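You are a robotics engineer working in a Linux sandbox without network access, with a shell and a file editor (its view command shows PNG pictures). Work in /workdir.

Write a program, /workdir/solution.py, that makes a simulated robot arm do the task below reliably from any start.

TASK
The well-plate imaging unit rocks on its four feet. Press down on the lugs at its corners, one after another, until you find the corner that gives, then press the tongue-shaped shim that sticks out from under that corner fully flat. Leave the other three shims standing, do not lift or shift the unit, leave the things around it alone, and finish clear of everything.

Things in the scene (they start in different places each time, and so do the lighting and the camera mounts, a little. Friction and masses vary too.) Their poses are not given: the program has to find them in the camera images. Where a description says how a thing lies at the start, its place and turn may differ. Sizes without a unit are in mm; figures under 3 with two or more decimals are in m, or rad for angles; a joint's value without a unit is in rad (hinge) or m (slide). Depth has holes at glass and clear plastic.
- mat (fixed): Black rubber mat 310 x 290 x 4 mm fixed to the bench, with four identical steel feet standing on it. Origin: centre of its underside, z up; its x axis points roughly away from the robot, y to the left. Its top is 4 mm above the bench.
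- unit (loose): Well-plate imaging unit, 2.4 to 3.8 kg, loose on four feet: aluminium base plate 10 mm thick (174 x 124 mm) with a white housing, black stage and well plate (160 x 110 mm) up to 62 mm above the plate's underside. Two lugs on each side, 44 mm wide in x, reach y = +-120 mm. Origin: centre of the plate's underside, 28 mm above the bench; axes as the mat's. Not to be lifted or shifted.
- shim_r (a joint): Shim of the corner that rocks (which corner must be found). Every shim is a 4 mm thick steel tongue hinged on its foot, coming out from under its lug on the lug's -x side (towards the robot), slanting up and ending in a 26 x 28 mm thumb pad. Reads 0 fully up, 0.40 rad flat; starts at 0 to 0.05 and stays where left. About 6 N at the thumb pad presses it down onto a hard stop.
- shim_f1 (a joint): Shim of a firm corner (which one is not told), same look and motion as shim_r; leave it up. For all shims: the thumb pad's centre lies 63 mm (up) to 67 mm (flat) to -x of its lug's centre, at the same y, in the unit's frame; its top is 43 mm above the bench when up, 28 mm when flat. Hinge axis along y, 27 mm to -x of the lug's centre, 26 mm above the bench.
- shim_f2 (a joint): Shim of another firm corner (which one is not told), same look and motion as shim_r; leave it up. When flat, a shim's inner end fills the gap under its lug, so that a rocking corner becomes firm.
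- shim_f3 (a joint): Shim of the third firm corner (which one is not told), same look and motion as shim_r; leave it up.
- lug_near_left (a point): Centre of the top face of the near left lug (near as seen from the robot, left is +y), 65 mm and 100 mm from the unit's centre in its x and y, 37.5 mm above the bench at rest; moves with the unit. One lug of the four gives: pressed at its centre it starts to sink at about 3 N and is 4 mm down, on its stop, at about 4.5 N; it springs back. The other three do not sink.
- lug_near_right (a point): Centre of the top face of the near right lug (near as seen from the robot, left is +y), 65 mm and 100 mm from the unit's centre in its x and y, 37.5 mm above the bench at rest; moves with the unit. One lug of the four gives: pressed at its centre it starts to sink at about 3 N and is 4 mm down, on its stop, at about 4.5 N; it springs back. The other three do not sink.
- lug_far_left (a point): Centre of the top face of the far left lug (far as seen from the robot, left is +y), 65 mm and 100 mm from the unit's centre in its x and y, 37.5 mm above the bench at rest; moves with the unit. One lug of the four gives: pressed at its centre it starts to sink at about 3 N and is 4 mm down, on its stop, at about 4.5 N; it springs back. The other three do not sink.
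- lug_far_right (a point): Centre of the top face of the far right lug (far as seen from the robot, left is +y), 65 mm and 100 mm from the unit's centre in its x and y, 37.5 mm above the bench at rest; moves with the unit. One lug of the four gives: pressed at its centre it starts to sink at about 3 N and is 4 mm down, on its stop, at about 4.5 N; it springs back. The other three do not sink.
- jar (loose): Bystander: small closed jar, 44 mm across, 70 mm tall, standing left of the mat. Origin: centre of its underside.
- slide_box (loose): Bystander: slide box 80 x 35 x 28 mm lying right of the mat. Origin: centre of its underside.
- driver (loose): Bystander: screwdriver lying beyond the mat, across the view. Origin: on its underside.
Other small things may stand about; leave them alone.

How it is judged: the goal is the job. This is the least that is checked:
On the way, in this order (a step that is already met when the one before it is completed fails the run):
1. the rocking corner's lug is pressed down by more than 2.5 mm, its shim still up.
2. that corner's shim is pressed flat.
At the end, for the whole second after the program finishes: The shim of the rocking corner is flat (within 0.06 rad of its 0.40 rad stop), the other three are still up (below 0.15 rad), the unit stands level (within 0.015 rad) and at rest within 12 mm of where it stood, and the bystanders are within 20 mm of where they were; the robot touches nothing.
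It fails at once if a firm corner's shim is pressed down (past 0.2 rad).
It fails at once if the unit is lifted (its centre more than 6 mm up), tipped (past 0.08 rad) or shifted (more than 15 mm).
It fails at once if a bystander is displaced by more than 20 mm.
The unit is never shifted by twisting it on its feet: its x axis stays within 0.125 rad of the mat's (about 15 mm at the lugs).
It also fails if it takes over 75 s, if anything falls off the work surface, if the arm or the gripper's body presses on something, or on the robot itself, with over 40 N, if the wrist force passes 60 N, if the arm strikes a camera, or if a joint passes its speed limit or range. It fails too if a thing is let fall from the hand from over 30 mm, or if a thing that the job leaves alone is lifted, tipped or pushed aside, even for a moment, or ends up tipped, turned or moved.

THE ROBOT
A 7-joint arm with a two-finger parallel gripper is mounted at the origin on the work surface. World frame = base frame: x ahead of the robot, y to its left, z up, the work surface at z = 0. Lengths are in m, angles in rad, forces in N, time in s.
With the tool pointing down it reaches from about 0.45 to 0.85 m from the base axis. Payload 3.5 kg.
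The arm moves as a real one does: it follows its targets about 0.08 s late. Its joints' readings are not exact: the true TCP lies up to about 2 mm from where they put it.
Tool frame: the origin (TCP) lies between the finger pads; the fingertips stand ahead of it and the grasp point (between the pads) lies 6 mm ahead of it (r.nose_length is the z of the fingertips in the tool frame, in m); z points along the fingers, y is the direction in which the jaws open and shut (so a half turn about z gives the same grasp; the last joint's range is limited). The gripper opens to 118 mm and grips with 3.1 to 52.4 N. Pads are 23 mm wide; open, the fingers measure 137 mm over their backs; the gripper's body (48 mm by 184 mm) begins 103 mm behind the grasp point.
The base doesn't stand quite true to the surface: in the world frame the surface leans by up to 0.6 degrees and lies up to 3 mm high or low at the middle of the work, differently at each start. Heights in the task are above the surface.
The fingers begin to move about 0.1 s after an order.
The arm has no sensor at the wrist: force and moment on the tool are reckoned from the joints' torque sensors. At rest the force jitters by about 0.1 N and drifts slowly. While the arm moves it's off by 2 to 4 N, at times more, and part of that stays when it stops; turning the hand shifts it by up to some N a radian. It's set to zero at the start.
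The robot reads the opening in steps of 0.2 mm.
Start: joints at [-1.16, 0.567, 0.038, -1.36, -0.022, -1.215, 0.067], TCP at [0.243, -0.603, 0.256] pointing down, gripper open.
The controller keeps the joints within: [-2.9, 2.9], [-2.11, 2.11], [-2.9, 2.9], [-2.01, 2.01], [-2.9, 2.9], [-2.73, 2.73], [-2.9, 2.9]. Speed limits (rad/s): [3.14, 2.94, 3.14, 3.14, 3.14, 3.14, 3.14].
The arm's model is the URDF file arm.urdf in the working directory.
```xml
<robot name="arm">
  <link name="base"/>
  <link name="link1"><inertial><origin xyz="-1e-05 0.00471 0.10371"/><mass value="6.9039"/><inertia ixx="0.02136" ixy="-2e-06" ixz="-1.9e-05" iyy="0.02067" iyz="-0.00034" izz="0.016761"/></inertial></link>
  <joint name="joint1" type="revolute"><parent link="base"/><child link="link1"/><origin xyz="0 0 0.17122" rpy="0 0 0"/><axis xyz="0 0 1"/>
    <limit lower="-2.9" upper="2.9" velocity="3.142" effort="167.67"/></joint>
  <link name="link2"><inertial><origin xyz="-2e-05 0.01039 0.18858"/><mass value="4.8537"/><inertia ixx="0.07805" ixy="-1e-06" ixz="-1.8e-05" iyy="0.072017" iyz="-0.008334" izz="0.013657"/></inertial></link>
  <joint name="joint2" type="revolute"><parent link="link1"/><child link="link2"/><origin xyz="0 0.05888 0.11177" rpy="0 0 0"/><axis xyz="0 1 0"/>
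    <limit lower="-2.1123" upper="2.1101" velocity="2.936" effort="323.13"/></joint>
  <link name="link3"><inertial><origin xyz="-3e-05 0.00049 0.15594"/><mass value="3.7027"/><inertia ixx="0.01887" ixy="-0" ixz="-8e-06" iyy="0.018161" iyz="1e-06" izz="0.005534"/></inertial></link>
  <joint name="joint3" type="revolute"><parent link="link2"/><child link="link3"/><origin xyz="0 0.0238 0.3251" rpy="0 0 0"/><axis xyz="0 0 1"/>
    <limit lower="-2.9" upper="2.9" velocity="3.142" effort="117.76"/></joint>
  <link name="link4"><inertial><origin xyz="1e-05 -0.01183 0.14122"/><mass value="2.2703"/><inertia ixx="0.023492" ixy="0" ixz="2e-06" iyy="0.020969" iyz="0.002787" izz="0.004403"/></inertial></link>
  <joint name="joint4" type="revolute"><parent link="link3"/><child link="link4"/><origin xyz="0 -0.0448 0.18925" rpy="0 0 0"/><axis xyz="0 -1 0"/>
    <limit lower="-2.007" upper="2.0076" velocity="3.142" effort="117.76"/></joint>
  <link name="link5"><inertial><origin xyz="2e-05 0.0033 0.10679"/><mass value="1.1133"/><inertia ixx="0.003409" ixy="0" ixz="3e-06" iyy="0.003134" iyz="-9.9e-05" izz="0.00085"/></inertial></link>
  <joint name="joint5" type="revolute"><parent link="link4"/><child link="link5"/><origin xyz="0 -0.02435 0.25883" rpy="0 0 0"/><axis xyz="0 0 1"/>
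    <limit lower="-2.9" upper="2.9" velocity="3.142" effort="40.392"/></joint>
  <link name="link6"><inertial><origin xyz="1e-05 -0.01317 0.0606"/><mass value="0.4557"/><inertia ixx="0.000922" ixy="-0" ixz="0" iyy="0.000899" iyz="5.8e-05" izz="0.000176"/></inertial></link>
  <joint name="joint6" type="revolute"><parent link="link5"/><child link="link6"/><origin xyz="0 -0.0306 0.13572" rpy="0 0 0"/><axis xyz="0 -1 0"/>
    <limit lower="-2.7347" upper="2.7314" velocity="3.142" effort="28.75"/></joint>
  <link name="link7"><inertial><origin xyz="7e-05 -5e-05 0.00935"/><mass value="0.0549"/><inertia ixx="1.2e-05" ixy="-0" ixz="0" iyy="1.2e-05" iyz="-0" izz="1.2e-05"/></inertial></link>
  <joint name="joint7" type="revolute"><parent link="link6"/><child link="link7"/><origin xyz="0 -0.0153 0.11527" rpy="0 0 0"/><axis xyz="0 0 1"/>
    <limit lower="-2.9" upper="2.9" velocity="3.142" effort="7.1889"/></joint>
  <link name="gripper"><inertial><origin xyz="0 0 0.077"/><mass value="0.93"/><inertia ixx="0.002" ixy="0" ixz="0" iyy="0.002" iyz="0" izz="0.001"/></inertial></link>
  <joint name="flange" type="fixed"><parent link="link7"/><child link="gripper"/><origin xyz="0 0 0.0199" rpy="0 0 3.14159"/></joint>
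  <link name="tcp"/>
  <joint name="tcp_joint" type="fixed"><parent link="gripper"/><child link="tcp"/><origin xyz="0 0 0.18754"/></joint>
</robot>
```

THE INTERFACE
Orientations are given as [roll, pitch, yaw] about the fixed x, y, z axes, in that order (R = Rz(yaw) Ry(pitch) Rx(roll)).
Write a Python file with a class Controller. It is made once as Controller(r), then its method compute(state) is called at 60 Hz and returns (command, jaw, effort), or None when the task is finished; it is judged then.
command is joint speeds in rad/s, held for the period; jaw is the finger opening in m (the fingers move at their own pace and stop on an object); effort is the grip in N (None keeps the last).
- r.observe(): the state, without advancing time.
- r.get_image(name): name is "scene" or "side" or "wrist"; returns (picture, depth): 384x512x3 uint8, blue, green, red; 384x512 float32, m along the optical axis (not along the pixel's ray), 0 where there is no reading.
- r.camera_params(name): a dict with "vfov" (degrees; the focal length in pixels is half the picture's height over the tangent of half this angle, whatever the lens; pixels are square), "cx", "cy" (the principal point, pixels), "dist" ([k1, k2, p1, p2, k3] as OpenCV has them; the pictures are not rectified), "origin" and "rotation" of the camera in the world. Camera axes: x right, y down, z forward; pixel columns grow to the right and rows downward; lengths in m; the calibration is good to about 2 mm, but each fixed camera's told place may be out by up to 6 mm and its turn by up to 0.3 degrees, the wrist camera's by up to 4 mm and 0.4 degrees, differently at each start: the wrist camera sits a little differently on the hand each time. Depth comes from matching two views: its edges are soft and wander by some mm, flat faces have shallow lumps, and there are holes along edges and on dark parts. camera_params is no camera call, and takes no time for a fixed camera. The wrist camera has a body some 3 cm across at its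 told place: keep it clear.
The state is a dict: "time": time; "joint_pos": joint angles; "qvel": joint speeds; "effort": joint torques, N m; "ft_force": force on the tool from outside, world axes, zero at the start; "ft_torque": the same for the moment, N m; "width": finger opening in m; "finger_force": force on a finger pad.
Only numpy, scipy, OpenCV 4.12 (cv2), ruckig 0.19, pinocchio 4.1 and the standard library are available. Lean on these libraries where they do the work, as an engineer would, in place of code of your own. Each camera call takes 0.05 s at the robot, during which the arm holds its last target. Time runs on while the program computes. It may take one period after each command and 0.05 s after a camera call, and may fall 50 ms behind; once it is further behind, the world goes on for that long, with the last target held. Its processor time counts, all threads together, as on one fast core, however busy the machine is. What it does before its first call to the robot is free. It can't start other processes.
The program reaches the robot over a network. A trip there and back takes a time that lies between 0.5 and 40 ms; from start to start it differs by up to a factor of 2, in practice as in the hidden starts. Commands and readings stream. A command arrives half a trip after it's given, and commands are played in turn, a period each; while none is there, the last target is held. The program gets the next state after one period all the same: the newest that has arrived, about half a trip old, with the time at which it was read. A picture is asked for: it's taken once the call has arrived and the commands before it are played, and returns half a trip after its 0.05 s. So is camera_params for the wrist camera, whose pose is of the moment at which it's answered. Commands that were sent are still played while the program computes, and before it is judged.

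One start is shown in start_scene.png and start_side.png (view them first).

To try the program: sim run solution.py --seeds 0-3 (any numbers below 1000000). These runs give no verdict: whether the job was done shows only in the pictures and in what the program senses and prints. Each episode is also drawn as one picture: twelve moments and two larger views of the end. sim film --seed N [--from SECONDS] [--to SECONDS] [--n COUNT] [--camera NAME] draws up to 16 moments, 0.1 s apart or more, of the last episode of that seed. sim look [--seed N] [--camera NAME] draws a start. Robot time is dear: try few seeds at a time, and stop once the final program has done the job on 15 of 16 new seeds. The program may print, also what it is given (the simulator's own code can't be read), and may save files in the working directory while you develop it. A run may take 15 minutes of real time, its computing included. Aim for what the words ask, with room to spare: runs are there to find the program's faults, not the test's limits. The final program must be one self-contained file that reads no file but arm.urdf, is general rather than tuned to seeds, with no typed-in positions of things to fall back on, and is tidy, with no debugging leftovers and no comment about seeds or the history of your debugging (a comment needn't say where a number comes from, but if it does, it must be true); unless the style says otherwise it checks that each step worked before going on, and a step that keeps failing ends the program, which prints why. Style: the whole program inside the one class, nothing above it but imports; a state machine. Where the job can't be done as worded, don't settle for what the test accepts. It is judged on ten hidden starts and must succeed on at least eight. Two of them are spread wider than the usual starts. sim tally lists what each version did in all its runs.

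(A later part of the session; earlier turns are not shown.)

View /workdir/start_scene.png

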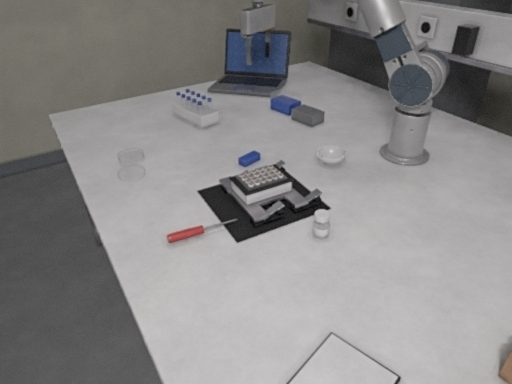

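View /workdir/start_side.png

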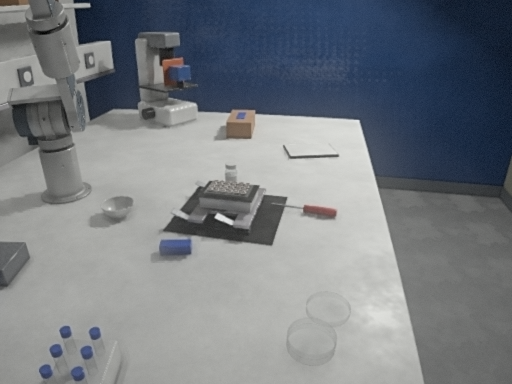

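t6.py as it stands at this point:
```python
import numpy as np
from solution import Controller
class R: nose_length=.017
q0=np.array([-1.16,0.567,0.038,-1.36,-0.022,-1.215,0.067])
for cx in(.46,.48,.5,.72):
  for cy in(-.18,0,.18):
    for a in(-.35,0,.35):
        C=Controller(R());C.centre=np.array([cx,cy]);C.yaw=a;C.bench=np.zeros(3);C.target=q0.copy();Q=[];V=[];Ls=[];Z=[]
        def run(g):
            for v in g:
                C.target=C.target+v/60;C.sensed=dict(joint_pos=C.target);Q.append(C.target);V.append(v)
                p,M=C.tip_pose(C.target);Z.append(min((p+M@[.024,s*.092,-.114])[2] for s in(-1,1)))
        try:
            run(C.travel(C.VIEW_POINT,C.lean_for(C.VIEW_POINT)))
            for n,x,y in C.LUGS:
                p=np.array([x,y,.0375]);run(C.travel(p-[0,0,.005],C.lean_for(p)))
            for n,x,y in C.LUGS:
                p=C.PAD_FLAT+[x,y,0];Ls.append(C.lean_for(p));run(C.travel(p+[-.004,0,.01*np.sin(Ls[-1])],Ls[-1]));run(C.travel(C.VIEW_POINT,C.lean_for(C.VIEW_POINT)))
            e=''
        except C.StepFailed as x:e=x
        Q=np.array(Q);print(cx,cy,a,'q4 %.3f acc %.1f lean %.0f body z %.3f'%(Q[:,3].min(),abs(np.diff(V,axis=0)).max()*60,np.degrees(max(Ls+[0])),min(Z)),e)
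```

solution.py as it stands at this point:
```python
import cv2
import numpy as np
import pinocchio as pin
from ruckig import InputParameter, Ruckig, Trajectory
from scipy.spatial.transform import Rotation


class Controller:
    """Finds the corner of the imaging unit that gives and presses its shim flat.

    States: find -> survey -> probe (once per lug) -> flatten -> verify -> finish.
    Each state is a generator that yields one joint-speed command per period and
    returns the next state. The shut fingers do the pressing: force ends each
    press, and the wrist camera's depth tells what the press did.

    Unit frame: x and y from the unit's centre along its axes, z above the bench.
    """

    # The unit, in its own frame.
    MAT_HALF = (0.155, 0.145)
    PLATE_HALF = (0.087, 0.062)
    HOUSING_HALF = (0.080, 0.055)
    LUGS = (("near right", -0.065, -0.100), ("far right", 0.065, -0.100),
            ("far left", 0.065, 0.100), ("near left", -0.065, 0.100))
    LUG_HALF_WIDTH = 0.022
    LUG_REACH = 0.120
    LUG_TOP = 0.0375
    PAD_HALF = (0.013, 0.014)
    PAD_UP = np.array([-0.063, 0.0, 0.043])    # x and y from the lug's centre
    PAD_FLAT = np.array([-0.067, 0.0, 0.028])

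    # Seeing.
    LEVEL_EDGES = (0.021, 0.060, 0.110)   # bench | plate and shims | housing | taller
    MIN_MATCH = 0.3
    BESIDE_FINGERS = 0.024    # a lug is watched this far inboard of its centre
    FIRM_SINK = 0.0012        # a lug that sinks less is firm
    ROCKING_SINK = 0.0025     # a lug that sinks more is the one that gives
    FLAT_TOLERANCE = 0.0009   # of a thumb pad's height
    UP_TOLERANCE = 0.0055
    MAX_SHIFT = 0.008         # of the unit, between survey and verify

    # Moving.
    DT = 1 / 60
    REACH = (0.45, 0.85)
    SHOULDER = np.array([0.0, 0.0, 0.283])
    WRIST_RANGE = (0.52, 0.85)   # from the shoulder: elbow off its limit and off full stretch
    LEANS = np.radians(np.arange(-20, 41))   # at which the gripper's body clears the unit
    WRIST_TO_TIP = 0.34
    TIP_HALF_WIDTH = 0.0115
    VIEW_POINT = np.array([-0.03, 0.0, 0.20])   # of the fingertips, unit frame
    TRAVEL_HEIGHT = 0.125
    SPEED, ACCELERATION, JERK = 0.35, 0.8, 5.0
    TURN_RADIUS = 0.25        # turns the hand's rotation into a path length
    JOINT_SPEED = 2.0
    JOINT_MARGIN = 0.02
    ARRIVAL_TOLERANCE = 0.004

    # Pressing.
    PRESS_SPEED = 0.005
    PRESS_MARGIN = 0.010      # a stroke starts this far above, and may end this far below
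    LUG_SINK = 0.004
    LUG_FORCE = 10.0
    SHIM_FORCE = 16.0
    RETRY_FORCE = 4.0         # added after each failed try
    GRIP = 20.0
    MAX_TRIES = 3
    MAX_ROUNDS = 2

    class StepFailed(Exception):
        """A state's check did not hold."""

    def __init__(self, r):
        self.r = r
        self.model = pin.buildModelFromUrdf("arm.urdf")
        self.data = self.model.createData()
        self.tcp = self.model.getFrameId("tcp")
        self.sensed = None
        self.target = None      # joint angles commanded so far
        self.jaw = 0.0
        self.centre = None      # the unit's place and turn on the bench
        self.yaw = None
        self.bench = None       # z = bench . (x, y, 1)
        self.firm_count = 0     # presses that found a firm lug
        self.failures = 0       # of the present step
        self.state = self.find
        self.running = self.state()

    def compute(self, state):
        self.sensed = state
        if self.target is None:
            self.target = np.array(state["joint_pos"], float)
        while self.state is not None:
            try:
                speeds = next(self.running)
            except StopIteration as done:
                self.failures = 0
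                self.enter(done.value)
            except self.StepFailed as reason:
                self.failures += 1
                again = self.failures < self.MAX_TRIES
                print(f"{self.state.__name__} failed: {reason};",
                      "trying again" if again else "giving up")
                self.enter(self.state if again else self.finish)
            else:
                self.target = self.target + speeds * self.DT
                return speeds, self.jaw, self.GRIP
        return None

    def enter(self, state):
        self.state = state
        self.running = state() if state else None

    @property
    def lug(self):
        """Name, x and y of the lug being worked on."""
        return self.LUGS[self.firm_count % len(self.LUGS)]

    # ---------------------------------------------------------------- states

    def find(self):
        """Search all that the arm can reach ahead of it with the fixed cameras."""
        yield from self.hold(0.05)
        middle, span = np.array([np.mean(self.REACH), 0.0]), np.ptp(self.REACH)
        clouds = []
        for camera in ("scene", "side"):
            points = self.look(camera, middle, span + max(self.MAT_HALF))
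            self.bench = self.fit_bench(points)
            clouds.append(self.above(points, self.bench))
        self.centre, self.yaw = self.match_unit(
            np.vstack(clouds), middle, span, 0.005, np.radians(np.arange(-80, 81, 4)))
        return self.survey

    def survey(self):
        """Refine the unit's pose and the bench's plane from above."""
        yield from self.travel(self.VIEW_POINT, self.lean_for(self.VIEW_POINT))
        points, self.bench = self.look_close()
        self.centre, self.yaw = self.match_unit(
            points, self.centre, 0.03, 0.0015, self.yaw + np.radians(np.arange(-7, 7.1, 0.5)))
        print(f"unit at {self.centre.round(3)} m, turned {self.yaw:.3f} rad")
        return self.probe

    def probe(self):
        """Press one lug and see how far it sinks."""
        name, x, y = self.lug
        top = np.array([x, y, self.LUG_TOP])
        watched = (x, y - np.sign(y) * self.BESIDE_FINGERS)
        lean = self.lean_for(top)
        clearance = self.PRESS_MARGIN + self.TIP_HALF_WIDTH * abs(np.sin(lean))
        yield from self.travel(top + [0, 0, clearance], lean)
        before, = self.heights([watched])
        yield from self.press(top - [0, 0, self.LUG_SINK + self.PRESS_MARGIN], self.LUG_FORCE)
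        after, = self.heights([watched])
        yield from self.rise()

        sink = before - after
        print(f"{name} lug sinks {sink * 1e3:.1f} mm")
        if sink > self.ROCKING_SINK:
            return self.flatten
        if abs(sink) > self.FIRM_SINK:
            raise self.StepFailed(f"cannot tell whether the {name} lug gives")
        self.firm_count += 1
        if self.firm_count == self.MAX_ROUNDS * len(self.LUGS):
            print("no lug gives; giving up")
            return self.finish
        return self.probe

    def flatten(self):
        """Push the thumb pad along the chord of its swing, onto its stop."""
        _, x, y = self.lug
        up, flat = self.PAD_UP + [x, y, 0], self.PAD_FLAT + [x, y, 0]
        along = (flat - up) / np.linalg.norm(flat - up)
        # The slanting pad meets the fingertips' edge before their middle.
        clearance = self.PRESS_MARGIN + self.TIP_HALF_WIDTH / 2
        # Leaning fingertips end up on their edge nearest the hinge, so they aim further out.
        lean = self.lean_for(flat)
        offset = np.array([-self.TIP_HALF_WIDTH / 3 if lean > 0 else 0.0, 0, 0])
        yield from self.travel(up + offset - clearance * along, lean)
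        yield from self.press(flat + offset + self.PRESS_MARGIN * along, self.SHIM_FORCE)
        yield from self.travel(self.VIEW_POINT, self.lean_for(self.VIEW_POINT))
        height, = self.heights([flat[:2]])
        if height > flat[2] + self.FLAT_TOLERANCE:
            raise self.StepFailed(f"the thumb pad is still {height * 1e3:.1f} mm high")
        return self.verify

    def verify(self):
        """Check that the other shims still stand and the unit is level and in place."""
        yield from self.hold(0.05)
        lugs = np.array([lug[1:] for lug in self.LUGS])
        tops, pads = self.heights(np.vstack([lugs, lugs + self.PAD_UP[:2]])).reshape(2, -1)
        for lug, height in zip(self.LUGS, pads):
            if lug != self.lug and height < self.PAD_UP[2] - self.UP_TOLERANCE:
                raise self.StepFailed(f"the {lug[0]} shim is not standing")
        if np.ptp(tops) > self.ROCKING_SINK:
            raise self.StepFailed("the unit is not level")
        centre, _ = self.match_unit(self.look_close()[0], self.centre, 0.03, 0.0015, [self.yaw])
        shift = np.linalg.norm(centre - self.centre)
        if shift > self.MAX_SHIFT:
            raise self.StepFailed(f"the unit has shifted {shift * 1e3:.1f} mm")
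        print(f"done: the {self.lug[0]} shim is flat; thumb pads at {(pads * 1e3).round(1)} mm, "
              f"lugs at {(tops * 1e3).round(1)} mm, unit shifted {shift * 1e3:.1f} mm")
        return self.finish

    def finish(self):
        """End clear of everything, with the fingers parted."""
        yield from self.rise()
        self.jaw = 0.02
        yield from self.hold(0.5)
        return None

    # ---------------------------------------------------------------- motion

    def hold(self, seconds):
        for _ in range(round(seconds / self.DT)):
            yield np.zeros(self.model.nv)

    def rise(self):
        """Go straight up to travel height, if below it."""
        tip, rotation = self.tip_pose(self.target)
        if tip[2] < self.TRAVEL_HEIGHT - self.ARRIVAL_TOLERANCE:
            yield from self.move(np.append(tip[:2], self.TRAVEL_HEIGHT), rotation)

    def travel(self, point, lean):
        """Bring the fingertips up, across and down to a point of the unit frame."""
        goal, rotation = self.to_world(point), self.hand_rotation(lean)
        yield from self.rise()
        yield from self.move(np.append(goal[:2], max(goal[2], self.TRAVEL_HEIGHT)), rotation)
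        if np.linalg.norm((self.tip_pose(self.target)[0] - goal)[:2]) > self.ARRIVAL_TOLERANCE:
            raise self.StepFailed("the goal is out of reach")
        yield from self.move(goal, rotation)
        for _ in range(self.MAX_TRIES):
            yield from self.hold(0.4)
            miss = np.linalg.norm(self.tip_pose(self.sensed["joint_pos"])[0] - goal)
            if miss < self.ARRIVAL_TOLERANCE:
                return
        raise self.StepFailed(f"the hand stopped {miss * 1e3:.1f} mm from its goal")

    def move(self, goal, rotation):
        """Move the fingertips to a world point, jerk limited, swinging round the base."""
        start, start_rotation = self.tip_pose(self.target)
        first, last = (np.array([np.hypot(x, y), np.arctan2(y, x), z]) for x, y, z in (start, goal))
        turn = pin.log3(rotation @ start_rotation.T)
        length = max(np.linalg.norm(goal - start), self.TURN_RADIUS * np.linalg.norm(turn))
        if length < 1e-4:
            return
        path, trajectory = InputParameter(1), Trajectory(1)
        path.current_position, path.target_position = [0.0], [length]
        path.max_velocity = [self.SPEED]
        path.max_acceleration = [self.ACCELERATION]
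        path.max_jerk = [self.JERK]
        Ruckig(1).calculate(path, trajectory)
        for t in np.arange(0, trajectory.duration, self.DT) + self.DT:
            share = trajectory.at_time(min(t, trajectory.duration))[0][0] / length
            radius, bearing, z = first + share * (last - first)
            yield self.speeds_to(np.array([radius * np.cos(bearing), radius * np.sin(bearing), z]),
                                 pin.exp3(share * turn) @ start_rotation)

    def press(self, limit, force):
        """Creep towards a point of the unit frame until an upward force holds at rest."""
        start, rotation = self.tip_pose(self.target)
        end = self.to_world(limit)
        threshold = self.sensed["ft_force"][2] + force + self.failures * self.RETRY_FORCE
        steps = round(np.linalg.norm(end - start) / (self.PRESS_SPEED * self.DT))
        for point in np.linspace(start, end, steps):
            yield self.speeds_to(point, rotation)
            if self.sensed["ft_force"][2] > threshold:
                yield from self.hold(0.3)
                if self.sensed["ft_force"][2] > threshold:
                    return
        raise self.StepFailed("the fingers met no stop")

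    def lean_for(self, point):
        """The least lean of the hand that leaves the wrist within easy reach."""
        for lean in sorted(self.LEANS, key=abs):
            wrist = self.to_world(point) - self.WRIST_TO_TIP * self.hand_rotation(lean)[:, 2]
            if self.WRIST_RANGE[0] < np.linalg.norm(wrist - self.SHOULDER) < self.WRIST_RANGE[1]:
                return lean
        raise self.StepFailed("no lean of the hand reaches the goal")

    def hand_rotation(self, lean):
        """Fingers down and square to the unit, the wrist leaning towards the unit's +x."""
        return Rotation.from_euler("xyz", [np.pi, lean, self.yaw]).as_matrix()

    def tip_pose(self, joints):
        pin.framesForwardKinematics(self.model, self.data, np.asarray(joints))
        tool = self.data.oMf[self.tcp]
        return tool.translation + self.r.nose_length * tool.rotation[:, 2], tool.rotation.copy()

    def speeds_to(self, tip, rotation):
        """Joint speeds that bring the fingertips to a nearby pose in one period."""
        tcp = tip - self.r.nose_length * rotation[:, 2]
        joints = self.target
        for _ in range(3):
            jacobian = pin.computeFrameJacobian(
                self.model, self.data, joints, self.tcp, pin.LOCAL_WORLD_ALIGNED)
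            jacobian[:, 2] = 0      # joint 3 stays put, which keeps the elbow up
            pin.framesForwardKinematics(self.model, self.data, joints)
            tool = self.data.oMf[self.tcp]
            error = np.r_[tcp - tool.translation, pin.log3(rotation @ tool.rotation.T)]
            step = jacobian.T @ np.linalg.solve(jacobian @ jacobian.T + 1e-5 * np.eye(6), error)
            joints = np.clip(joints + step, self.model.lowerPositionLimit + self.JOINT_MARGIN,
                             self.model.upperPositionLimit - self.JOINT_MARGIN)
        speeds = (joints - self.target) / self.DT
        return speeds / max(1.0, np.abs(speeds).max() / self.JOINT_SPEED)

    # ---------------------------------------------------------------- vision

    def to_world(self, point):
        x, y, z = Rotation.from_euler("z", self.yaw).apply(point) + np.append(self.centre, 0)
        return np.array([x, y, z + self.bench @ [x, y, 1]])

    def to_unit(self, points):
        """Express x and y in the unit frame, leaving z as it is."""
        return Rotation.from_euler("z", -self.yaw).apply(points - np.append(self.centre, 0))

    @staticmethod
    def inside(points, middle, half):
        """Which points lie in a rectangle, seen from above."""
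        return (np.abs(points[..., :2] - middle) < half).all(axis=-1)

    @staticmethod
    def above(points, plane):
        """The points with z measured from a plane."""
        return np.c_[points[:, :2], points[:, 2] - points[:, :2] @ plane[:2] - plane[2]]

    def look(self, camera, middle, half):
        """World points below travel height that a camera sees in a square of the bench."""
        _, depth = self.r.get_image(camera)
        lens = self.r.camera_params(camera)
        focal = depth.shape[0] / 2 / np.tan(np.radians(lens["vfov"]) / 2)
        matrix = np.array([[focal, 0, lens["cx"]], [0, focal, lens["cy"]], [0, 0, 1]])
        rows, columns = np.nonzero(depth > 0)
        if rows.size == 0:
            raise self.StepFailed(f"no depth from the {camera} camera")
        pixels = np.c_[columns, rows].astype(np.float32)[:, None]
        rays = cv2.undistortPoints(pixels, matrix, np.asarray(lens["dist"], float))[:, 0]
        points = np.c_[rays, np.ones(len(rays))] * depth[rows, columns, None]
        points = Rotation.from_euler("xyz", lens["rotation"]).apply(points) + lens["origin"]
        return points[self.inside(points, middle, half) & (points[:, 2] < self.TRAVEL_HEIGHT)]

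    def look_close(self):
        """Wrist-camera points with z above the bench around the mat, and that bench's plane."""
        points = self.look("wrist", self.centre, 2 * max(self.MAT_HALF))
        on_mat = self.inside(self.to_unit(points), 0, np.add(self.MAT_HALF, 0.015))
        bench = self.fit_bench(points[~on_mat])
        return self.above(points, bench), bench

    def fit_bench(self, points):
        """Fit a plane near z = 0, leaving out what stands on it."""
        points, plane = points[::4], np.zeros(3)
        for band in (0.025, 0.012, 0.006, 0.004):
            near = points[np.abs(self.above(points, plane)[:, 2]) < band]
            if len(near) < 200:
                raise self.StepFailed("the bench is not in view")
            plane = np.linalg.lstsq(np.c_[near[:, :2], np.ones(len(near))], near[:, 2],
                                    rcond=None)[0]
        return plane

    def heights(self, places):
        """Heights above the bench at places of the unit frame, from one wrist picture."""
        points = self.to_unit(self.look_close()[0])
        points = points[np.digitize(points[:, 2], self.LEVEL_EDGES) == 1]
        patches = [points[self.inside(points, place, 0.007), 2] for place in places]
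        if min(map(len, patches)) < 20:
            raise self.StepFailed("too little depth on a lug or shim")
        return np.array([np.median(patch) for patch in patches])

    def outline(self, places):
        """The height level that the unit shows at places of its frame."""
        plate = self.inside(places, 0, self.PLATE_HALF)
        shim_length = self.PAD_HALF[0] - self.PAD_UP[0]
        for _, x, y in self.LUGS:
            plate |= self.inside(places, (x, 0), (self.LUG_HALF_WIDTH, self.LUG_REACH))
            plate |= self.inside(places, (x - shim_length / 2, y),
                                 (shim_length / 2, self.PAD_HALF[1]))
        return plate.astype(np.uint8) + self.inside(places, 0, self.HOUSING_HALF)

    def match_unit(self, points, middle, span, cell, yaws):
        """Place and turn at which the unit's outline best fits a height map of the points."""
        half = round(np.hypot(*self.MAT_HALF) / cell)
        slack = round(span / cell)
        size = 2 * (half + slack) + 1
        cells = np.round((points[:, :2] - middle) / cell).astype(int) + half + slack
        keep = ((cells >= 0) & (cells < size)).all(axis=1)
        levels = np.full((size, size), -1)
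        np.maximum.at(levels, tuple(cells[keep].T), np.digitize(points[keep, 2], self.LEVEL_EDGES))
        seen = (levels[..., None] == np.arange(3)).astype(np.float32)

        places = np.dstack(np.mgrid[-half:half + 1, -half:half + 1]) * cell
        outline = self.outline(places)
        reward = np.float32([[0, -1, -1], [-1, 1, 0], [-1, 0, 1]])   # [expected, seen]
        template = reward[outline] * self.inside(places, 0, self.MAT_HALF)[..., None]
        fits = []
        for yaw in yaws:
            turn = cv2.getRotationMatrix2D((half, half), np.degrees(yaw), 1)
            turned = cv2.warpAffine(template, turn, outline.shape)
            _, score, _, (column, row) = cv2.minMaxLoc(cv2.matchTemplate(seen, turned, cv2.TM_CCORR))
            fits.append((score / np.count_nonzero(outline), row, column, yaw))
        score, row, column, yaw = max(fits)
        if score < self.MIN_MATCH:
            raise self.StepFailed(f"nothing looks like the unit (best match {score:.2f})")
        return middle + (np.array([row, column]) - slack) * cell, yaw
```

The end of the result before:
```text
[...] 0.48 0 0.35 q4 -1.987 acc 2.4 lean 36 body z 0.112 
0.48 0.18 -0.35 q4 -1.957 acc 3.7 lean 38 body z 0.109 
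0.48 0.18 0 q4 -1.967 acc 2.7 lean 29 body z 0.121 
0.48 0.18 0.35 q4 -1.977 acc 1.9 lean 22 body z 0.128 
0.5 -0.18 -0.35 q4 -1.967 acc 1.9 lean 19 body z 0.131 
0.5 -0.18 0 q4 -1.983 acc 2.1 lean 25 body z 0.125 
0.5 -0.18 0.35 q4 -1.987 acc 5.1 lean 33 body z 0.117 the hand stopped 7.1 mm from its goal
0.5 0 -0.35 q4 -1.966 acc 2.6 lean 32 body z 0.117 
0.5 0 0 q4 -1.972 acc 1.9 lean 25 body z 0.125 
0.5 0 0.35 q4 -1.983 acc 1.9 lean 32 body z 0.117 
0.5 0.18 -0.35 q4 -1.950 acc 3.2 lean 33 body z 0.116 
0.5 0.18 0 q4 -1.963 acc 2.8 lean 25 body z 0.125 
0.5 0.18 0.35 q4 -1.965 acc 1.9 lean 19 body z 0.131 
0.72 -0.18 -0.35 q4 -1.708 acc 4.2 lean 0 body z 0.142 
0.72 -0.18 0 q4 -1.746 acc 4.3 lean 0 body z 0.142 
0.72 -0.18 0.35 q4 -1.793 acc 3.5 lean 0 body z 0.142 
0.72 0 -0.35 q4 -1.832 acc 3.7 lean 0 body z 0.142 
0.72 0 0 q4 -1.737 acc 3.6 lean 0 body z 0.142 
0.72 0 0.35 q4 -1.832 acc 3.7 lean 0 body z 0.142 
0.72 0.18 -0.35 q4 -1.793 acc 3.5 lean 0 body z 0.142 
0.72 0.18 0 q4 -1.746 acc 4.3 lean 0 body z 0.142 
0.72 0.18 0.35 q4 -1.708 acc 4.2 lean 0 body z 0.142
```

```bash
cd /workdir; sed -i 's/WRIST_RANGE = (0.52, 0.85)/WRIST_RANGE = (0.53, 0.85)/' solution.py; python3 t6.py | head -27; cat solution.py | sed -n 1,275p
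```

```text
0.46 -0.18 -0.35 q4 -1.952 acc 1.9 lean 28 body z 0.122 
0.46 -0.18 0 q4 -1.958 acc 2.3 lean 36 body z 0.112 
0.46 -0.18 0.35 q4 -1.962 acc 3.2 lean 19 body z 0.118 no lean of the hand reaches the goal
0.46 0 -0.35 q4 -1.928 acc 2.5 lean 0 body z 0.122 no lean of the hand reaches the goal
0.46 0 0 q4 -1.945 acc 2.2 lean 35 body z 0.113 
0.46 0 0.35 q4 -1.963 acc 2.4 lean 29 body z 0.121 no lean of the hand reaches the goal
0.46 0.18 -0.35 q4 -1.928 acc 3.9 lean 0 body z 0.118 no lean of the hand reaches the goal
0.46 0.18 0 q4 -1.926 acc 2.5 lean 36 body z 0.112 
0.46 0.18 0.35 q4 -1.948 acc 1.9 lean 28 body z 0.122 
0.48 -0.18 -0.35 q4 -1.945 acc 1.9 lean 24 body z 0.126 
0.48 -0.18 0 q4 -1.958 acc 1.9 lean 31 body z 0.119 
0.48 -0.18 0.35 q4 -1.976 acc 2.8 lean 40 body z 0.106 
0.48 0 -0.35 q4 -1.934 acc 2.4 lean 38 body z 0.109 
0.48 0 0 q4 -1.941 acc 1.9 lean 31 body z 0.119 
0.48 0 0.35 q4 -1.966 acc 2.4 lean 38 body z 0.109 
0.48 0.18 -0.35 q4 -1.918 acc 3.9 lean 40 body z 0.106 
0.48 0.18 0 q4 -1.934 acc 2.5 lean 31 body z 0.119 
0.48 0.18 0.35 q4 -1.949 acc 1.9 lean 24 body z 0.126 
0.5 -0.18 -0.35 q4 -1.939 acc 1.9 lean 21 body z 0.129 
0.5 -0.18 0 q4 -1.958 acc 2.0 lean 27 body z 0.123 
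0.5 -0.18 0.35 q4 -1.964 acc 3.1 lean 36 body z 0.112 
0.5 0 -0.35 q4 -1.934 acc 2.4 lean 34 body z 0.115 
0.5 0 0 q4 -1.941 acc 1.9 lean 27 body z 0.123 
0.5 0 0.35 q4 -1.959 acc 2.0 lean 34 body z 0.115 
0.5 0.18 -0.35 q4 -1.926 acc 3.4 lean 36 body z 0.112 
0.5 0.18 0 q4 -1.933 acc 2.7 lean 27 body z 0.123 
0.5 0.18 0.35 q4 -1.937 acc 1.9 lean 21 body z 0.129 
import cv2
import numpy as np
import pinocchio as pin
from ruckig import InputParameter, Ruckig, Trajectory
from scipy.spatial.transform import Rotation


class Controller:
    """Finds the corner of the imaging unit that gives and presses its shim flat.

    States: find -> survey -> probe (once per lug) -> flatten -> verify -> finish.
    Each state is a generator that yields one joint-speed command per period and
    returns the next state. The shut fingers do the pressing: force ends each
    press, and the wrist camera's depth tells what the press did.

    Unit frame: x and y from the unit's centre along its axes, z above the bench.
    """

    # The unit, in its own frame.
    MAT_HALF = (0.155, 0.145)
    PLATE_HALF = (0.087, 0.062)
    HOUSING_HALF = (0.080, 0.055)
    LUGS = (("near right", -0.065, -0.100), ("far right", 0.065, -0.100),
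            ("far left", 0.065, 0.100), ("near left", -0.065, 0.100))
    LUG_HALF_WIDTH = 0.022
    LUG_REACH = 0.120
    LUG_TOP = 0.0375
    PAD_HALF = (0.013, 0.014)
    PAD_UP = np.array([-0.063, 0.0, 0.043])    # x and y from the lug's centre
    PAD_FLAT = np.array([-0.067, 0.0, 0.028])

    # Seeing.
    LEVEL_EDGES = (0.021, 0.060, 0.110)   # bench | plate and shims | housing | taller
    MIN_MATCH = 0.3
    BESIDE_FINGERS = 0.024    # a lug is watched this far inboard of its centre
    FIRM_SINK = 0.0012        # a lug that sinks less is firm
    ROCKING_SINK = 0.0025     # a lug that sinks more is the one that gives
    FLAT_TOLERANCE = 0.0009   # of a thumb pad's height
    UP_TOLERANCE = 0.0055
    MAX_SHIFT = 0.008         # of the unit, between survey and verify

    # Moving.
    DT = 1 / 60
    REACH = (0.45, 0.85)
    SHOULDER = np.array([0.0, 0.0, 0.283])
    WRIST_RANGE = (0.53, 0.85)   # from the shoulder: elbow off its limit and off full stretch
    LEANS = np.radians(np.arange(-20, 41))   # at which the gripper's body clears the unit
    WRIST_TO_TIP = 0.34
    TIP_HALF_WIDTH = 0.0115
    VIEW_POINT = np.array([-0.03, 0.0, 0.20])   # of the fingertips, unit frame
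    TRAVEL_HEIGHT = 0.125
    SPEED, ACCELERATION, JERK = 0.35, 0.8, 5.0
    TURN_RADIUS = 0.25        # turns the hand's rotation into a path length
    JOINT_SPEED = 2.0
    JOINT_MARGIN = 0.02
    ARRIVAL_TOLERANCE = 0.004

    # Pressing.
    PRESS_SPEED = 0.005
    PRESS_MARGIN = 0.010      # a stroke starts this far above, and may end this far below
    LUG_SINK = 0.004
    LUG_FORCE = 10.0
    SHIM_FORCE = 16.0
    RETRY_FORCE = 4.0         # added after each failed try
    GRIP = 20.0
    MAX_TRIES = 3
    MAX_ROUNDS = 2

    class StepFailed(Exception):
        """A state's check did not hold."""

    def __init__(self, r):
        self.r = r
        self.model = pin.buildModelFromUrdf("arm.urdf")
        self.data = self.model.createData()
        self.tcp = self.model.getFrameId("tcp")
        self.sensed = None
        self.target = None      # joint angles commanded so far
        self.jaw = 0.0
        self.centre = None      # the unit's place and turn on the bench
        self.yaw = None
        self.bench = None       # z = bench . (x, y, 1)
        self.firm_count = 0     # presses that found a firm lug
        self.failures = 0       # of the present step
        self.state = self.find
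        self.running = self.state()

    def compute(self, state):
        self.sensed = state
        if self.target is None:
            self.target = np.array(state["joint_pos"], float)
        while self.state is not None:
            try:
                speeds = next(self.running)
            except StopIteration as done:
                self.failures = 0
                self.enter(done.value)
            except self.StepFailed as reason:
                self.failures += 1
                again = self.failures < self.MAX_TRIES
                print(f"{self.state.__name__} failed: {reason};",
                      "trying again" if again else "giving up")
                self.enter(self.state if again else self.finish)
            else:
                self.target = self.target + speeds * self.DT
                return speeds, self.jaw, self.GRIP
        return None

    def enter(self, state):
        self.state = state
        self.running = state() if state else None

    @property
    def lug(self):
        """Name, x and y of the lug being worked on."""
        return self.LUGS[self.firm_count % len(self.LUGS)]

    # ---------------------------------------------------------------- states

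    def find(self):
        """Search all that the arm can reach ahead of it with the fixed cameras."""
        yield from self.hold(0.05)
        middle, span = np.array([np.mean(self.REACH), 0.0]), np.ptp(self.REACH)
        clouds = []
        for camera in ("scene", "side"):
            points = self.look(camera, middle, span + max(self.MAT_HALF))
            self.bench = self.fit_bench(points)
            clouds.append(self.above(points, self.bench))
        self.centre, self.yaw = self.match_unit(
            np.vstack(clouds), middle, span, 0.005, np.radians(np.arange(-80, 81, 4)))
        return self.survey

    def survey(self):
        """Refine the unit's pose and the bench's plane from above."""
        yield from self.travel(self.VIEW_POINT, self.lean_for(self.VIEW_POINT))
        points, self.bench = self.look_close()
        self.centre, self.yaw = self.match_unit(
            points, self.centre, 0.03, 0.0015, self.yaw + np.radians(np.arange(-7, 7.1, 0.5)))
        print(f"unit at {self.centre.round(3)} m, turned {self.yaw:.3f} rad")
        return self.probe

    def probe(self):
        """Press one lug and see how far it sinks."""
        name, x, y = self.lug
        top = np.array([x, y, self.LUG_TOP])
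        watched = (x, y - np.sign(y) * self.BESIDE_FINGERS)
        lean = self.lean_for(top)
        clearance = self.PRESS_MARGIN + self.TIP_HALF_WIDTH * abs(np.sin(lean))
        yield from self.travel(top + [0, 0, clearance], lean)
        before, = self.heights([watched])
        yield from self.press(top - [0, 0, self.LUG_SINK + self.PRESS_MARGIN], self.LUG_FORCE)
        after, = self.heights([watched])
        yield from self.rise()

        sink = before - after
        print(f"{name} lug sinks {sink * 1e3:.1f} mm")
        if sink > self.ROCKING_SINK:
            return self.flatten
        if abs(sink) > self.FIRM_SINK:
            raise self.StepFailed(f"cannot tell whether the {name} lug gives")
        self.firm_count += 1
        if self.firm_count == self.MAX_ROUNDS * len(self.LUGS):
            print("no lug gives; giving up")
            return self.finish
        return self.probe

    def flatten(self):
        """Push the thumb pad along the chord of its swing, onto its stop."""
        _, x, y = self.lug
        up, flat = self.PAD_UP + [x, y, 0], self.PAD_FLAT + [x, y, 0]
        along = (flat - up) / np.linalg.norm(flat - up)
        # The slanting pad meets the fingertips' edge before their middle.
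        clearance = self.PRESS_MARGIN + self.TIP_HALF_WIDTH / 2
        # Leaning fingertips end up on their edge nearest the hinge, so they aim further out.
        lean = self.lean_for(flat)
        offset = np.array([-self.TIP_HALF_WIDTH / 3 if lean > 0 else 0.0, 0, 0])
        yield from self.travel(up + offset - clearance * along, lean)
        yield from self.press(flat + offset + self.PRESS_MARGIN * along, self.SHIM_FORCE)
        yield from self.travel(self.VIEW_POINT, self.lean_for(self.VIEW_POINT))
        height, = self.heights([flat[:2]])
        if height > flat[2] + self.FLAT_TOLERANCE:
            raise self.StepFailed(f"the thumb pad is still {height * 1e3:.1f} mm high")
        return self.verify

    def verify(self):
        """Check that the other shims still stand and the unit is level and in place."""
        yield from self.hold(0.05)
        lugs = np.array([lug[1:] for lug in self.LUGS])
        tops, pads = self.heights(np.vstack([lugs, lugs + self.PAD_UP[:2]])).reshape(2, -1)
        for lug, height in zip(self.LUGS, pads):
            if lug != self.lug and height < self.PAD_UP[2] - self.UP_TOLERANCE:
                raise self.StepFailed(f"the {lug[0]} shim is not standing")
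        if np.ptp(tops) > self.ROCKING_SINK:
            raise self.StepFailed("the unit is not level")
        centre, _ = self.match_unit(self.look_close()[0], self.centre, 0.03, 0.0015, [self.yaw])
        shift = np.linalg.norm(centre - self.centre)
        if shift > self.MAX_SHIFT:
            raise self.StepFailed(f"the unit has shifted {shift * 1e3:.1f} mm")
        print(f"done: the {self.lug[0]} shim is flat; thumb pads at {(pads * 1e3).round(1)} mm, "
              f"lugs at {(tops * 1e3).round(1)} mm, unit shifted {shift * 1e3:.1f} mm")
        return self.finish

    def finish(self):
        """End clear of everything, with the fingers parted."""
        yield from self.rise()
        self.jaw = 0.02
        yield from self.hold(0.5)
        return None

    # ---------------------------------------------------------------- motion

    def hold(self, seconds):
        for _ in range(round(seconds / self.DT)):
            yield np.zeros(self.model.nv)

    def rise(self):
        """Go straight up to travel height, if below it."""
        tip, rotation = self.tip_pose(self.target)
        if tip[2] < self.TRAVEL_HEIGHT - self.ARRIVAL_TOLERANCE:
            yield from self.move(np.append(tip[:2], self.TRAVEL_HEIGHT), rotation)

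    def travel(self, point, lean):
        """Bring the fingertips up, across and down to a point of the unit frame."""
        goal, rotation = self.to_world(point), self.hand_rotation(lean)
        yield from self.rise()
        yield from self.move(np.append(goal[:2], max(goal[2], self.TRAVEL_HEIGHT)), rotation)
        if np.linalg.norm((self.tip_pose(self.target)[0] - goal)[:2]) > self.ARRIVAL_TOLERANCE:
            raise self.StepFailed("the goal is out of reach")
        yield from self.move(goal, rotation)
        for _ in range(self.MAX_TRIES):
            yield from self.hold(0.4)
            miss = np.linalg.norm(self.tip_pose(self.sensed["joint_pos"])[0] - goal)
            if miss < self.ARRIVAL_TOLERANCE:
                return
        raise self.StepFailed(f"the hand stopped {miss * 1e3:.1f} mm from its goal")

    def move(self, goal, rotation):
        """Move the fingertips to a world point, jerk limited, swinging round the base."""
        start, start_rotation = self.tip_pose(self.target)
        first, last = (np.array([np.hypot(x, y), np.arctan2(y, x), z]) for x, y, z in (start, goal))
        turn = pin.log3(rotation @ start_rotation.T)
        length = max(np.linalg.norm(goal - start), self.TURN_RADIUS * np.linalg.norm(turn))
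        if length < 1e-4:
            return
        path, trajectory = InputParameter(1), Trajectory(1)
        path.current_position, path.target_position = [0.0], [length]
        path.max_velocity = [self.SPEED]
        path.max_acceleration = [self.ACCELERATION]
        path.max_jerk = [self.JERK]
        Ruckig(1).calculate(path, trajectory)
        for t in np.arange(0, trajectory.duration, self.DT) + self.DT:
            share = trajectory.at_time(min(t, trajectory.duration))[0][0] / length
            radius, bearing, z = first + share * (last - first)
            yield self.speeds_to(np.array([radius * np.cos(bearing), radius * np.sin(bearing), z]),
                                 pin.exp3(share * turn) @ start_rotation)

    def press(self, limit, force):
        """Creep towards a point of the unit frame until an upward force holds at rest."""
        start, rotation = self.tip_pose(self.target)
        end = self.to_world(limit)
        threshold = self.sensed["ft_force"][2] + force + self.failures * self.RETRY_FORCE
        steps = round(np.linalg.norm(end - start) / (self.PRESS_SPEED * self.DT))
        for point in np.linspace(start, end, steps):
            yield self.speeds_to(point, rotation)
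            if self.sensed["ft_force"][2] > threshold:
                yield from self.hold(0.3)
                if self.sensed["ft_force"][2] > threshold:
                    return
        raise self.StepFailed("the fingers met no stop")

    def lean_for(self, point):
        """The least lean of the hand that leaves the wrist within easy reach."""
        for lean in sorted(self.LEANS, key=abs):
            wrist = self.to_world(point) - self.WRIST_TO_TIP * self.hand_rotation(lean)[:, 2]
            if self.WRIST_RANGE[0] < np.linalg.norm(wrist - self.SHOULDER) < self.WRIST_RANGE[1]:
```

```bash
cd /workdir; sim run solution.py --seeds 200-207 | grep -v drawn
```

```text
seed 200: ran (33.57 s, 0.66 s of it while the program computed)
  peaks (forces smoothed over 0.04 s; joint_speed as a share of its limit): {'wrist_N': 17.27, 'joint_speed': 0.25}
  printed:
    unit at [ 0.588 -0.062] m, turned -0.131 rad
    near right lug sinks 0.1 mm
    far right lug sinks 0.1 mm
    far left lug sinks 3.4 mm
    done: the far left shim is flat; thumb pads at [42.2 41.4 27.5 41.6] mm, lugs at [37.8 37.8 37.6 37.8] mm, unit shifted 0.0 mm
seed 201: ran (21.69 s, 0.69 s of it while the program computed)
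  peaks (forces smoothed over 0.04 s; joint_speed as a share of its limit): {'wrist_N': 18.51, 'joint_speed': 0.2}
  printed:
    unit at [0.546 0.037] m, turned 0.035 rad
    near right lug sinks 3.3 mm
    done: the near right shim is flat; thumb pads at [27.2 41.3 42.4 41.3] mm, lugs at [37.5 38.  38.1 37.9] mm, unit shifted 0.0 mm
seed 202: ran (29.75 s, 0.71 s of it while the program computed)
  peaks (forces smoothed over 0.04 s; joint_speed as a share of its limit): {'wrist_N': 18.17, 'joint_speed': 0.25}
  printed:
    unit at [ 0.612 -0.08 ] m, turned 0.079 rad
    near right lug sinks 0.2 mm
    far right lug sinks 3.2 mm
    done: the far right shim is flat; thumb pads at [42.9 27.8 42.4 43.2] mm, lugs at [37.4 37.4 37.4 37.6] mm, unit shifted 0.0 mm
seed 203: ran (37.78 s, 0.66 s of it while the program computed)
  peaks (forces smoothed over 0.04 s; joint_speed as a share of its limit): {'wrist_N': 18.55, 'joint_speed': 0.24}
  printed:
    unit at [0.578 0.053] m, turned -0.122 rad
    near right lug sinks 0.2 mm
    far right lug sinks 0.2 mm
    far left lug sinks 0.2 mm
    near left lug sinks 3.4 mm
    done: the near left shim is flat; thumb pads at [40.9 42.8 40.8 27.4] mm, lugs at [37.3 38.1 37.6 37. ] mm, unit shifted 0.0 mm
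seed 204: ran (34.18 s, 0.63 s of it while the program computed)
  peaks (forces smoothed over 0.04 s; joint_speed as a share of its limit): {'wrist_N': 18.6, 'joint_speed': 0.21}
  printed:
    unit at [0.541 0.175] m, turned -0.122 rad
    near right lug sinks 0.1 mm
    far right lug sinks 0.1 mm
    far left lug sinks 3.3 mm
    done: the far left shim is flat; thumb pads at [41.9 42.7 27.7 42.2] mm, lugs at [37.9 37.4 37.4 37.4] mm, unit shifted 0.0 mm
seed 205: ran (23.75 s, 0.62 s of it while the program computed)
  peaks (forces smoothed over 0.04 s; joint_speed as a share of its limit): {'wrist_N': 19.14, 'joint_speed': 0.19}
  printed:
    unit at [ 0.562 -0.176] m, turned -0.140 rad
    near right lug sinks 3.5 mm
    done: the near right shim is flat; thumb pads at [27.5 43.1 41.1 42.1] mm, lugs at [37.3 37.8 37.8 37.8] mm, unit shifted 1.5 mm
seed 206: ran (29.25 s, 0.61 s of it while the program computed)
  peaks (forces smoothed over 0.04 s; joint_speed as a share of its limit): {'wrist_N': 19.85, 'joint_speed': 0.25}
  printed:
    unit at [0.611 0.04 ] m, turned -0.079 rad
    near right lug sinks 0.1 mm
    far right lug sinks 3.4 mm
    done: the far right shim is flat; thumb pads at [42.6 27.4 41.2 42.2] mm, lugs at [37.4 37.4 37.5 37.6] mm, unit shifted 0.0 mm
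seed 207: ran (34.93 s, 0.56 s of it while the program computed)
  peaks (forces smoothed over 0.04 s; joint_speed as a share of its limit): {'wrist_N': 19.8, 'joint_speed': 0.2}
  printed:
    unit at [ 0.549 -0.046] m, turned 0.026 rad
    near right lug sinks 0.2 mm
    far right lug sinks 0.3 mm
    far left lug sinks 3.6 mm
    done: the far left shim is flat; thumb pads at [42.6 41.3 27.7 41.7] mm, lugs at [38.2 38.  37.6 37.8] mm, unit shifted 1.5 mm
8 run
```

```bash
cd /workdir; sim run solution.py --seeds 208-215 | grep -v drawn; sim tally; ls pics | grep _2[01]
```

```text
seed 208: ran (31.22 s, 0.61 s of it while the program computed)
  peaks (forces smoothed over 0.04 s; joint_speed as a share of its limit): {'wrist_N': 19.23, 'joint_speed': 0.26}
  printed:
    unit at [ 0.621 -0.048] m, turned 0.017 rad
    near right lug sinks 0.1 mm
    far right lug sinks 3.3 mm
    done: the far right shim is flat; thumb pads at [40.9 27.8 41.8 40.8] mm, lugs at [37.4 37.4 37.4 37.6] mm, unit shifted 1.5 mm
seed 209: ran (43.81 s, 0.63 s of it while the program computed)
  peaks (forces smoothed over 0.04 s; joint_speed as a share of its limit): {'wrist_N': 19.8, 'joint_speed': 0.25}
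  printed:
    unit at [ 0.596 -0.043] m, turned -0.218 rad
    near right lug sinks 0.2 mm
    far right lug sinks 0.1 mm
    far left lug sinks 0.1 mm
    near left lug sinks 3.4 mm
    done: the near left shim is flat; thumb pads at [41.9 43.  41.  27.7] mm, lugs at [37.7 37.9 37.5 37.1] mm, unit shifted 0.0 mm
seed 210: ran (36.02 s, 0.62 s of it while the program computed)
  peaks (forces smoothed over 0.04 s; joint_speed as a share of its limit): {'wrist_N': 18.11, 'joint_speed': 0.2}
  printed:
    unit at [ 0.523 -0.062] m, turned 0.052 rad
    near right lug sinks 0.1 mm
    far right lug sinks 0.0 mm
    far left lug sinks 3.4 mm
    done: the far left shim is flat; thumb pads at [40.8 43.  27.4 42.7] mm, lugs at [37.7 37.6 37.2 37.5] mm, unit shifted 0.0 mm
seed 211: ran (22.89 s, 0.62 s of it while the program computed)
  peaks (forces smoothed over 0.04 s; joint_speed as a share of its limit): {'wrist_N': 18.08, 'joint_speed': 0.2}
  printed:
    unit at [0.573 0.062] m, turned 0.052 rad
    near right lug sinks 3.3 mm
    done: the near right shim is flat; thumb pads at [27.3 42.2 41.6 40.8] mm, lugs at [37.5 37.6 37.6 37.7] mm, unit shifted 0.0 mm
seed 212: ran (31.22 s, 0.61 s of it while the program computed)
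  peaks (forces smoothed over 0.04 s; joint_speed as a share of its limit): {'wrist_N': 17.64, 'joint_speed': 0.25}
  printed:
    unit at [ 0.616 -0.012] m, turned 0.131 rad
    near right lug sinks 0.1 mm
    far right lug sinks 3.1 mm
    done: the far right shim is flat; thumb pads at [41.9 27.4 42.5 41.6] mm, lugs at [37.  36.9 37.1 37.2] mm, unit shifted 0.0 mm
seed 213: ran (23.12 s, 0.62 s of it while the program computed)
  peaks (forces smoothed over 0.04 s; joint_speed as a share of its limit): {'wrist_N': 18.93, 'joint_speed': 0.2}
  printed:
    unit at [ 0.58  -0.067] m, turned -0.052 rad
    near right lug sinks 3.3 mm
    done: the near right shim is flat; thumb pads at [27.5 41.7 42.4 41.1] mm, lugs at [37.3 37.6 37.9 37.3] mm, unit shifted 0.0 mm
seed 214: ran (30.06 s, 0.62 s of it while the program computed)
  peaks (forces smoothed over 0.04 s; joint_speed as a share of its limit): {'wrist_N': 18.26, 'joint_speed': 0.26}
  printed:
    unit at [0.62  0.044] m, turned 0.175 rad
    near right lug sinks 0.1 mm
    far right lug sinks 3.3 mm
    done: the far right shim is flat; thumb pads at [42.7 27.8 41.8 41.7] mm, lugs at [37.2 37.2 37.8 37.9] mm, unit shifted 0.0 mm
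seed 215: ran (34.08 s, 0.61 s of it while the program computed)
  peaks (forces smoothed over 0.04 s; joint_speed as a share of its limit): {'wrist_N': 19.25, 'joint_speed': 0.21}
  printed:
    unit at [ 0.534 -0.21 ] m, turned 0.157 rad
    near right lug sinks 0.2 mm
    far right lug sinks 0.1 mm
    far left lug sinks 3.4 mm
    done: the far left shim is flat; thumb pads at [41.6 41.4 27.5 41.4] mm, lugs at [37.9 37.4 37.4 37.7] mm, unit shifted 0.0 mm
8 run
version 1, grab.py: 3 runs, on seeds 0-2; peak wrist force 0 N, highest fall 0 mm, largest shift of a thing to be left alone 0 mm
version 2, base.py: 2 runs, on seeds 0-1; peak wrist force 15 N, highest fall 0 mm, largest shift of a thing to be left alone 0 mm
version 3, dev.py: 4 runs, on seeds 1-4; peak wrist force 17 N, highest fall 0 mm, largest shift of a thing to be left alone 0 mm
version 4, solution.py: 6 runs, on seeds 100-105; peak wrist force 20 N, highest fall 0 mm, largest shift of a thing to be left alone 0 mm
version 5, solution.py as it stands: 16 runs, on seeds 200-215; peak wrist force 20 N, highest fall 0 mm, largest shift of a thing to be left alone 0 mm
film_23_200.png
film_23_201.png
film_23_202.png
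film_23_203.png
film_23_204.png
film_23_205.png
film_23_206.png
film_23_207.png
film_31_208.png
film_31_209.png
film_31_210.png
film_31_211.png
film_31_212.png
film_31_213.png
film_31_214.png
film_31_215.png
```

```bash
cd /workdir; python3 - <<'E'
import cv2,glob
T=[]
for f in sorted(glob.glob('pics/film_*_2[01]?.png')):
    c=cv2.resize(cv2.imread(f)[845:1005,760:1010],None,fx=2,fy=2,interpolation=cv2.INTER_CUBIC);cv2.putText(c,f[-7:-4],(5,20),0,.7,(0,0,255),2);T.append(c)
cv2.imwrite('pics/ends.png',cv2.vconcat([cv2.hconcat(T[i:i+4]) for i in range(0,16,4)]))
E
mkdir -p scratch; mv an.py base.py dev.py grab.py t?.py wrap.txt data scratch/; ls
```

View /workdir/pics/ends.png

```text
arm.urdf
pics
scratch
solution.py
start_scene.png
start_side.png
```

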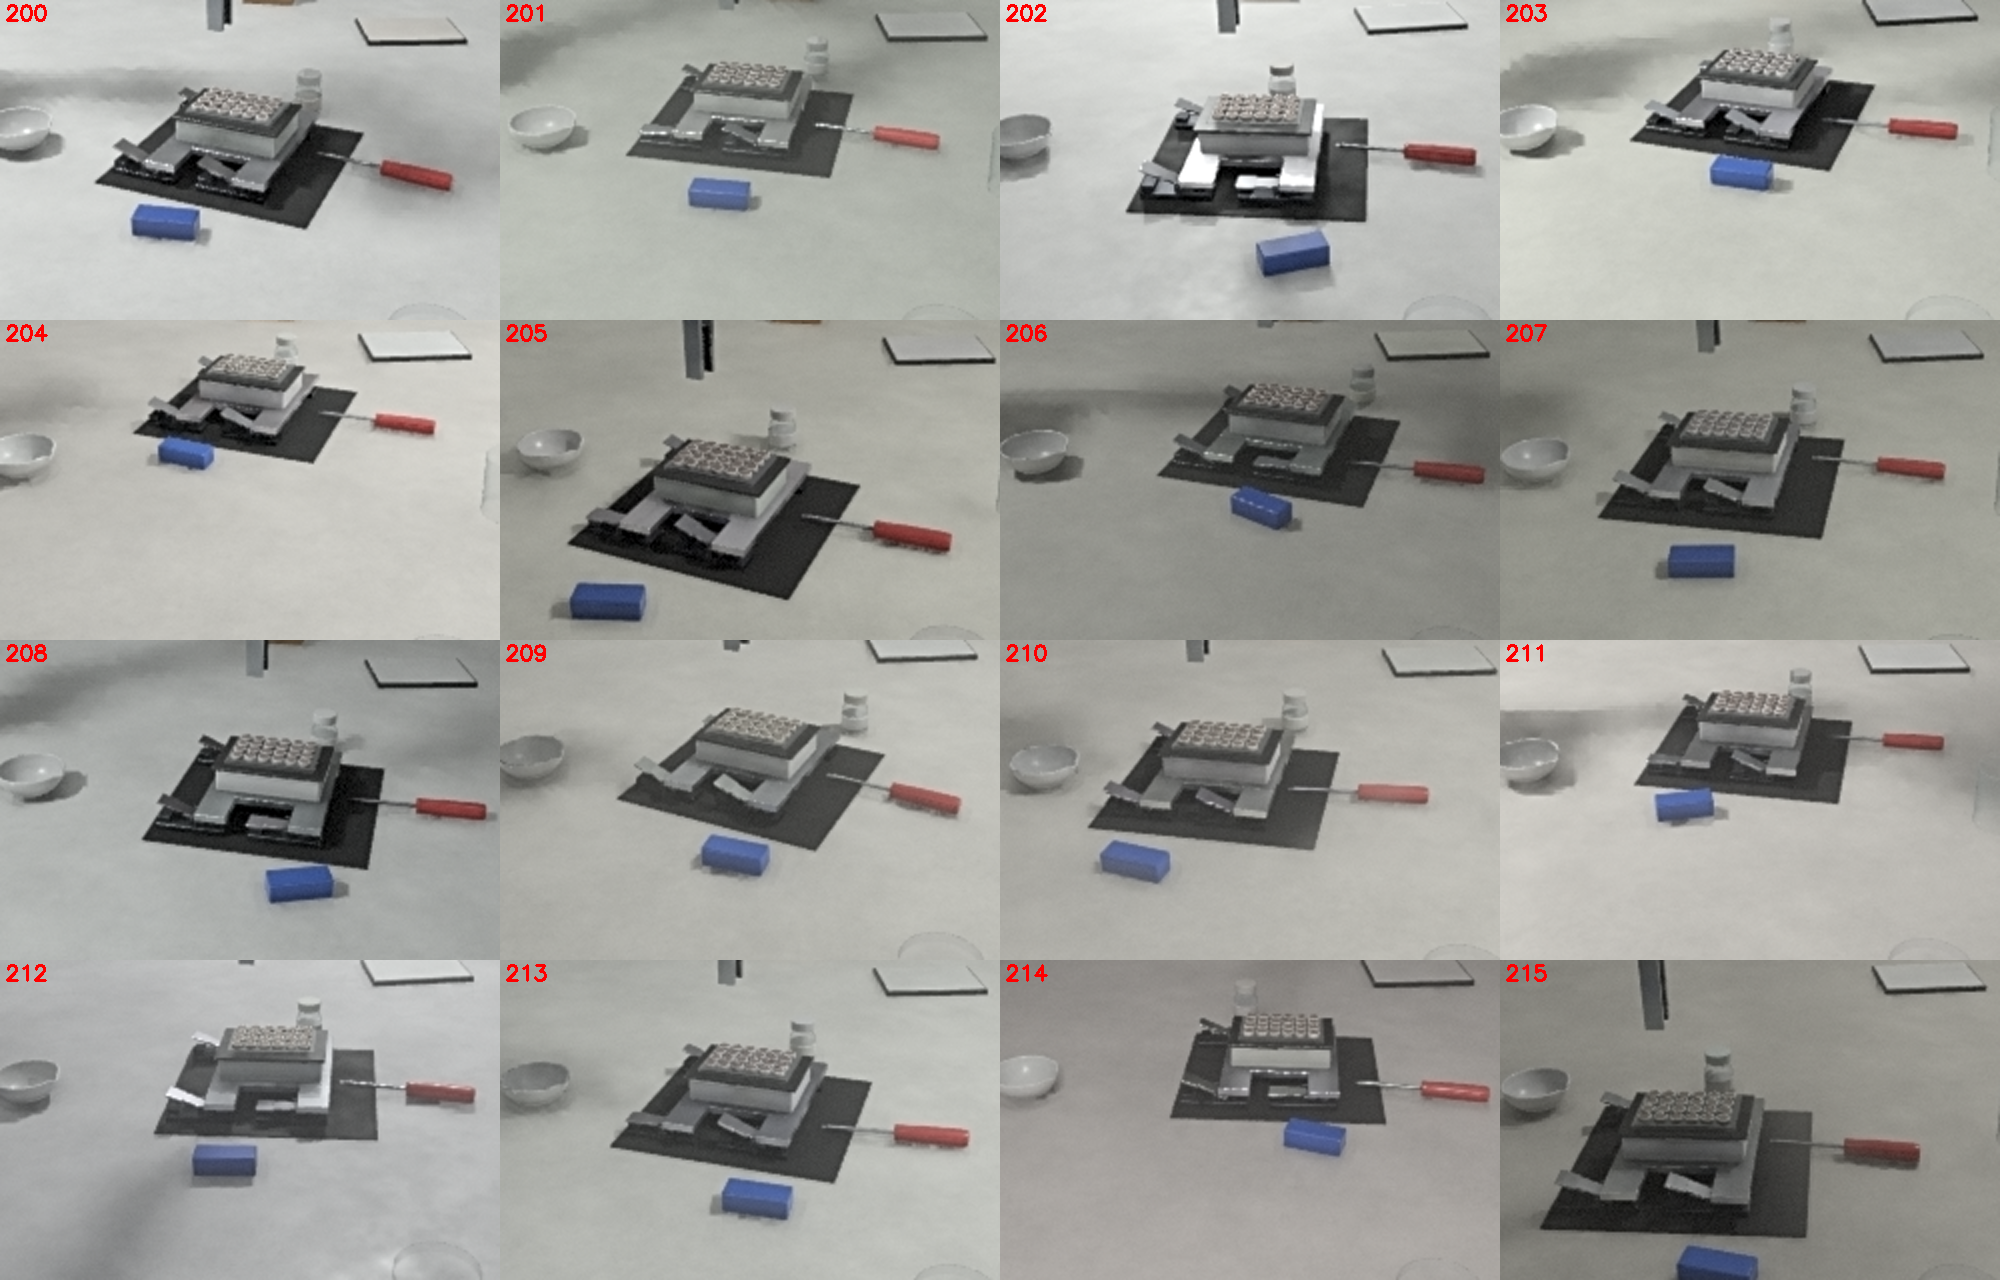

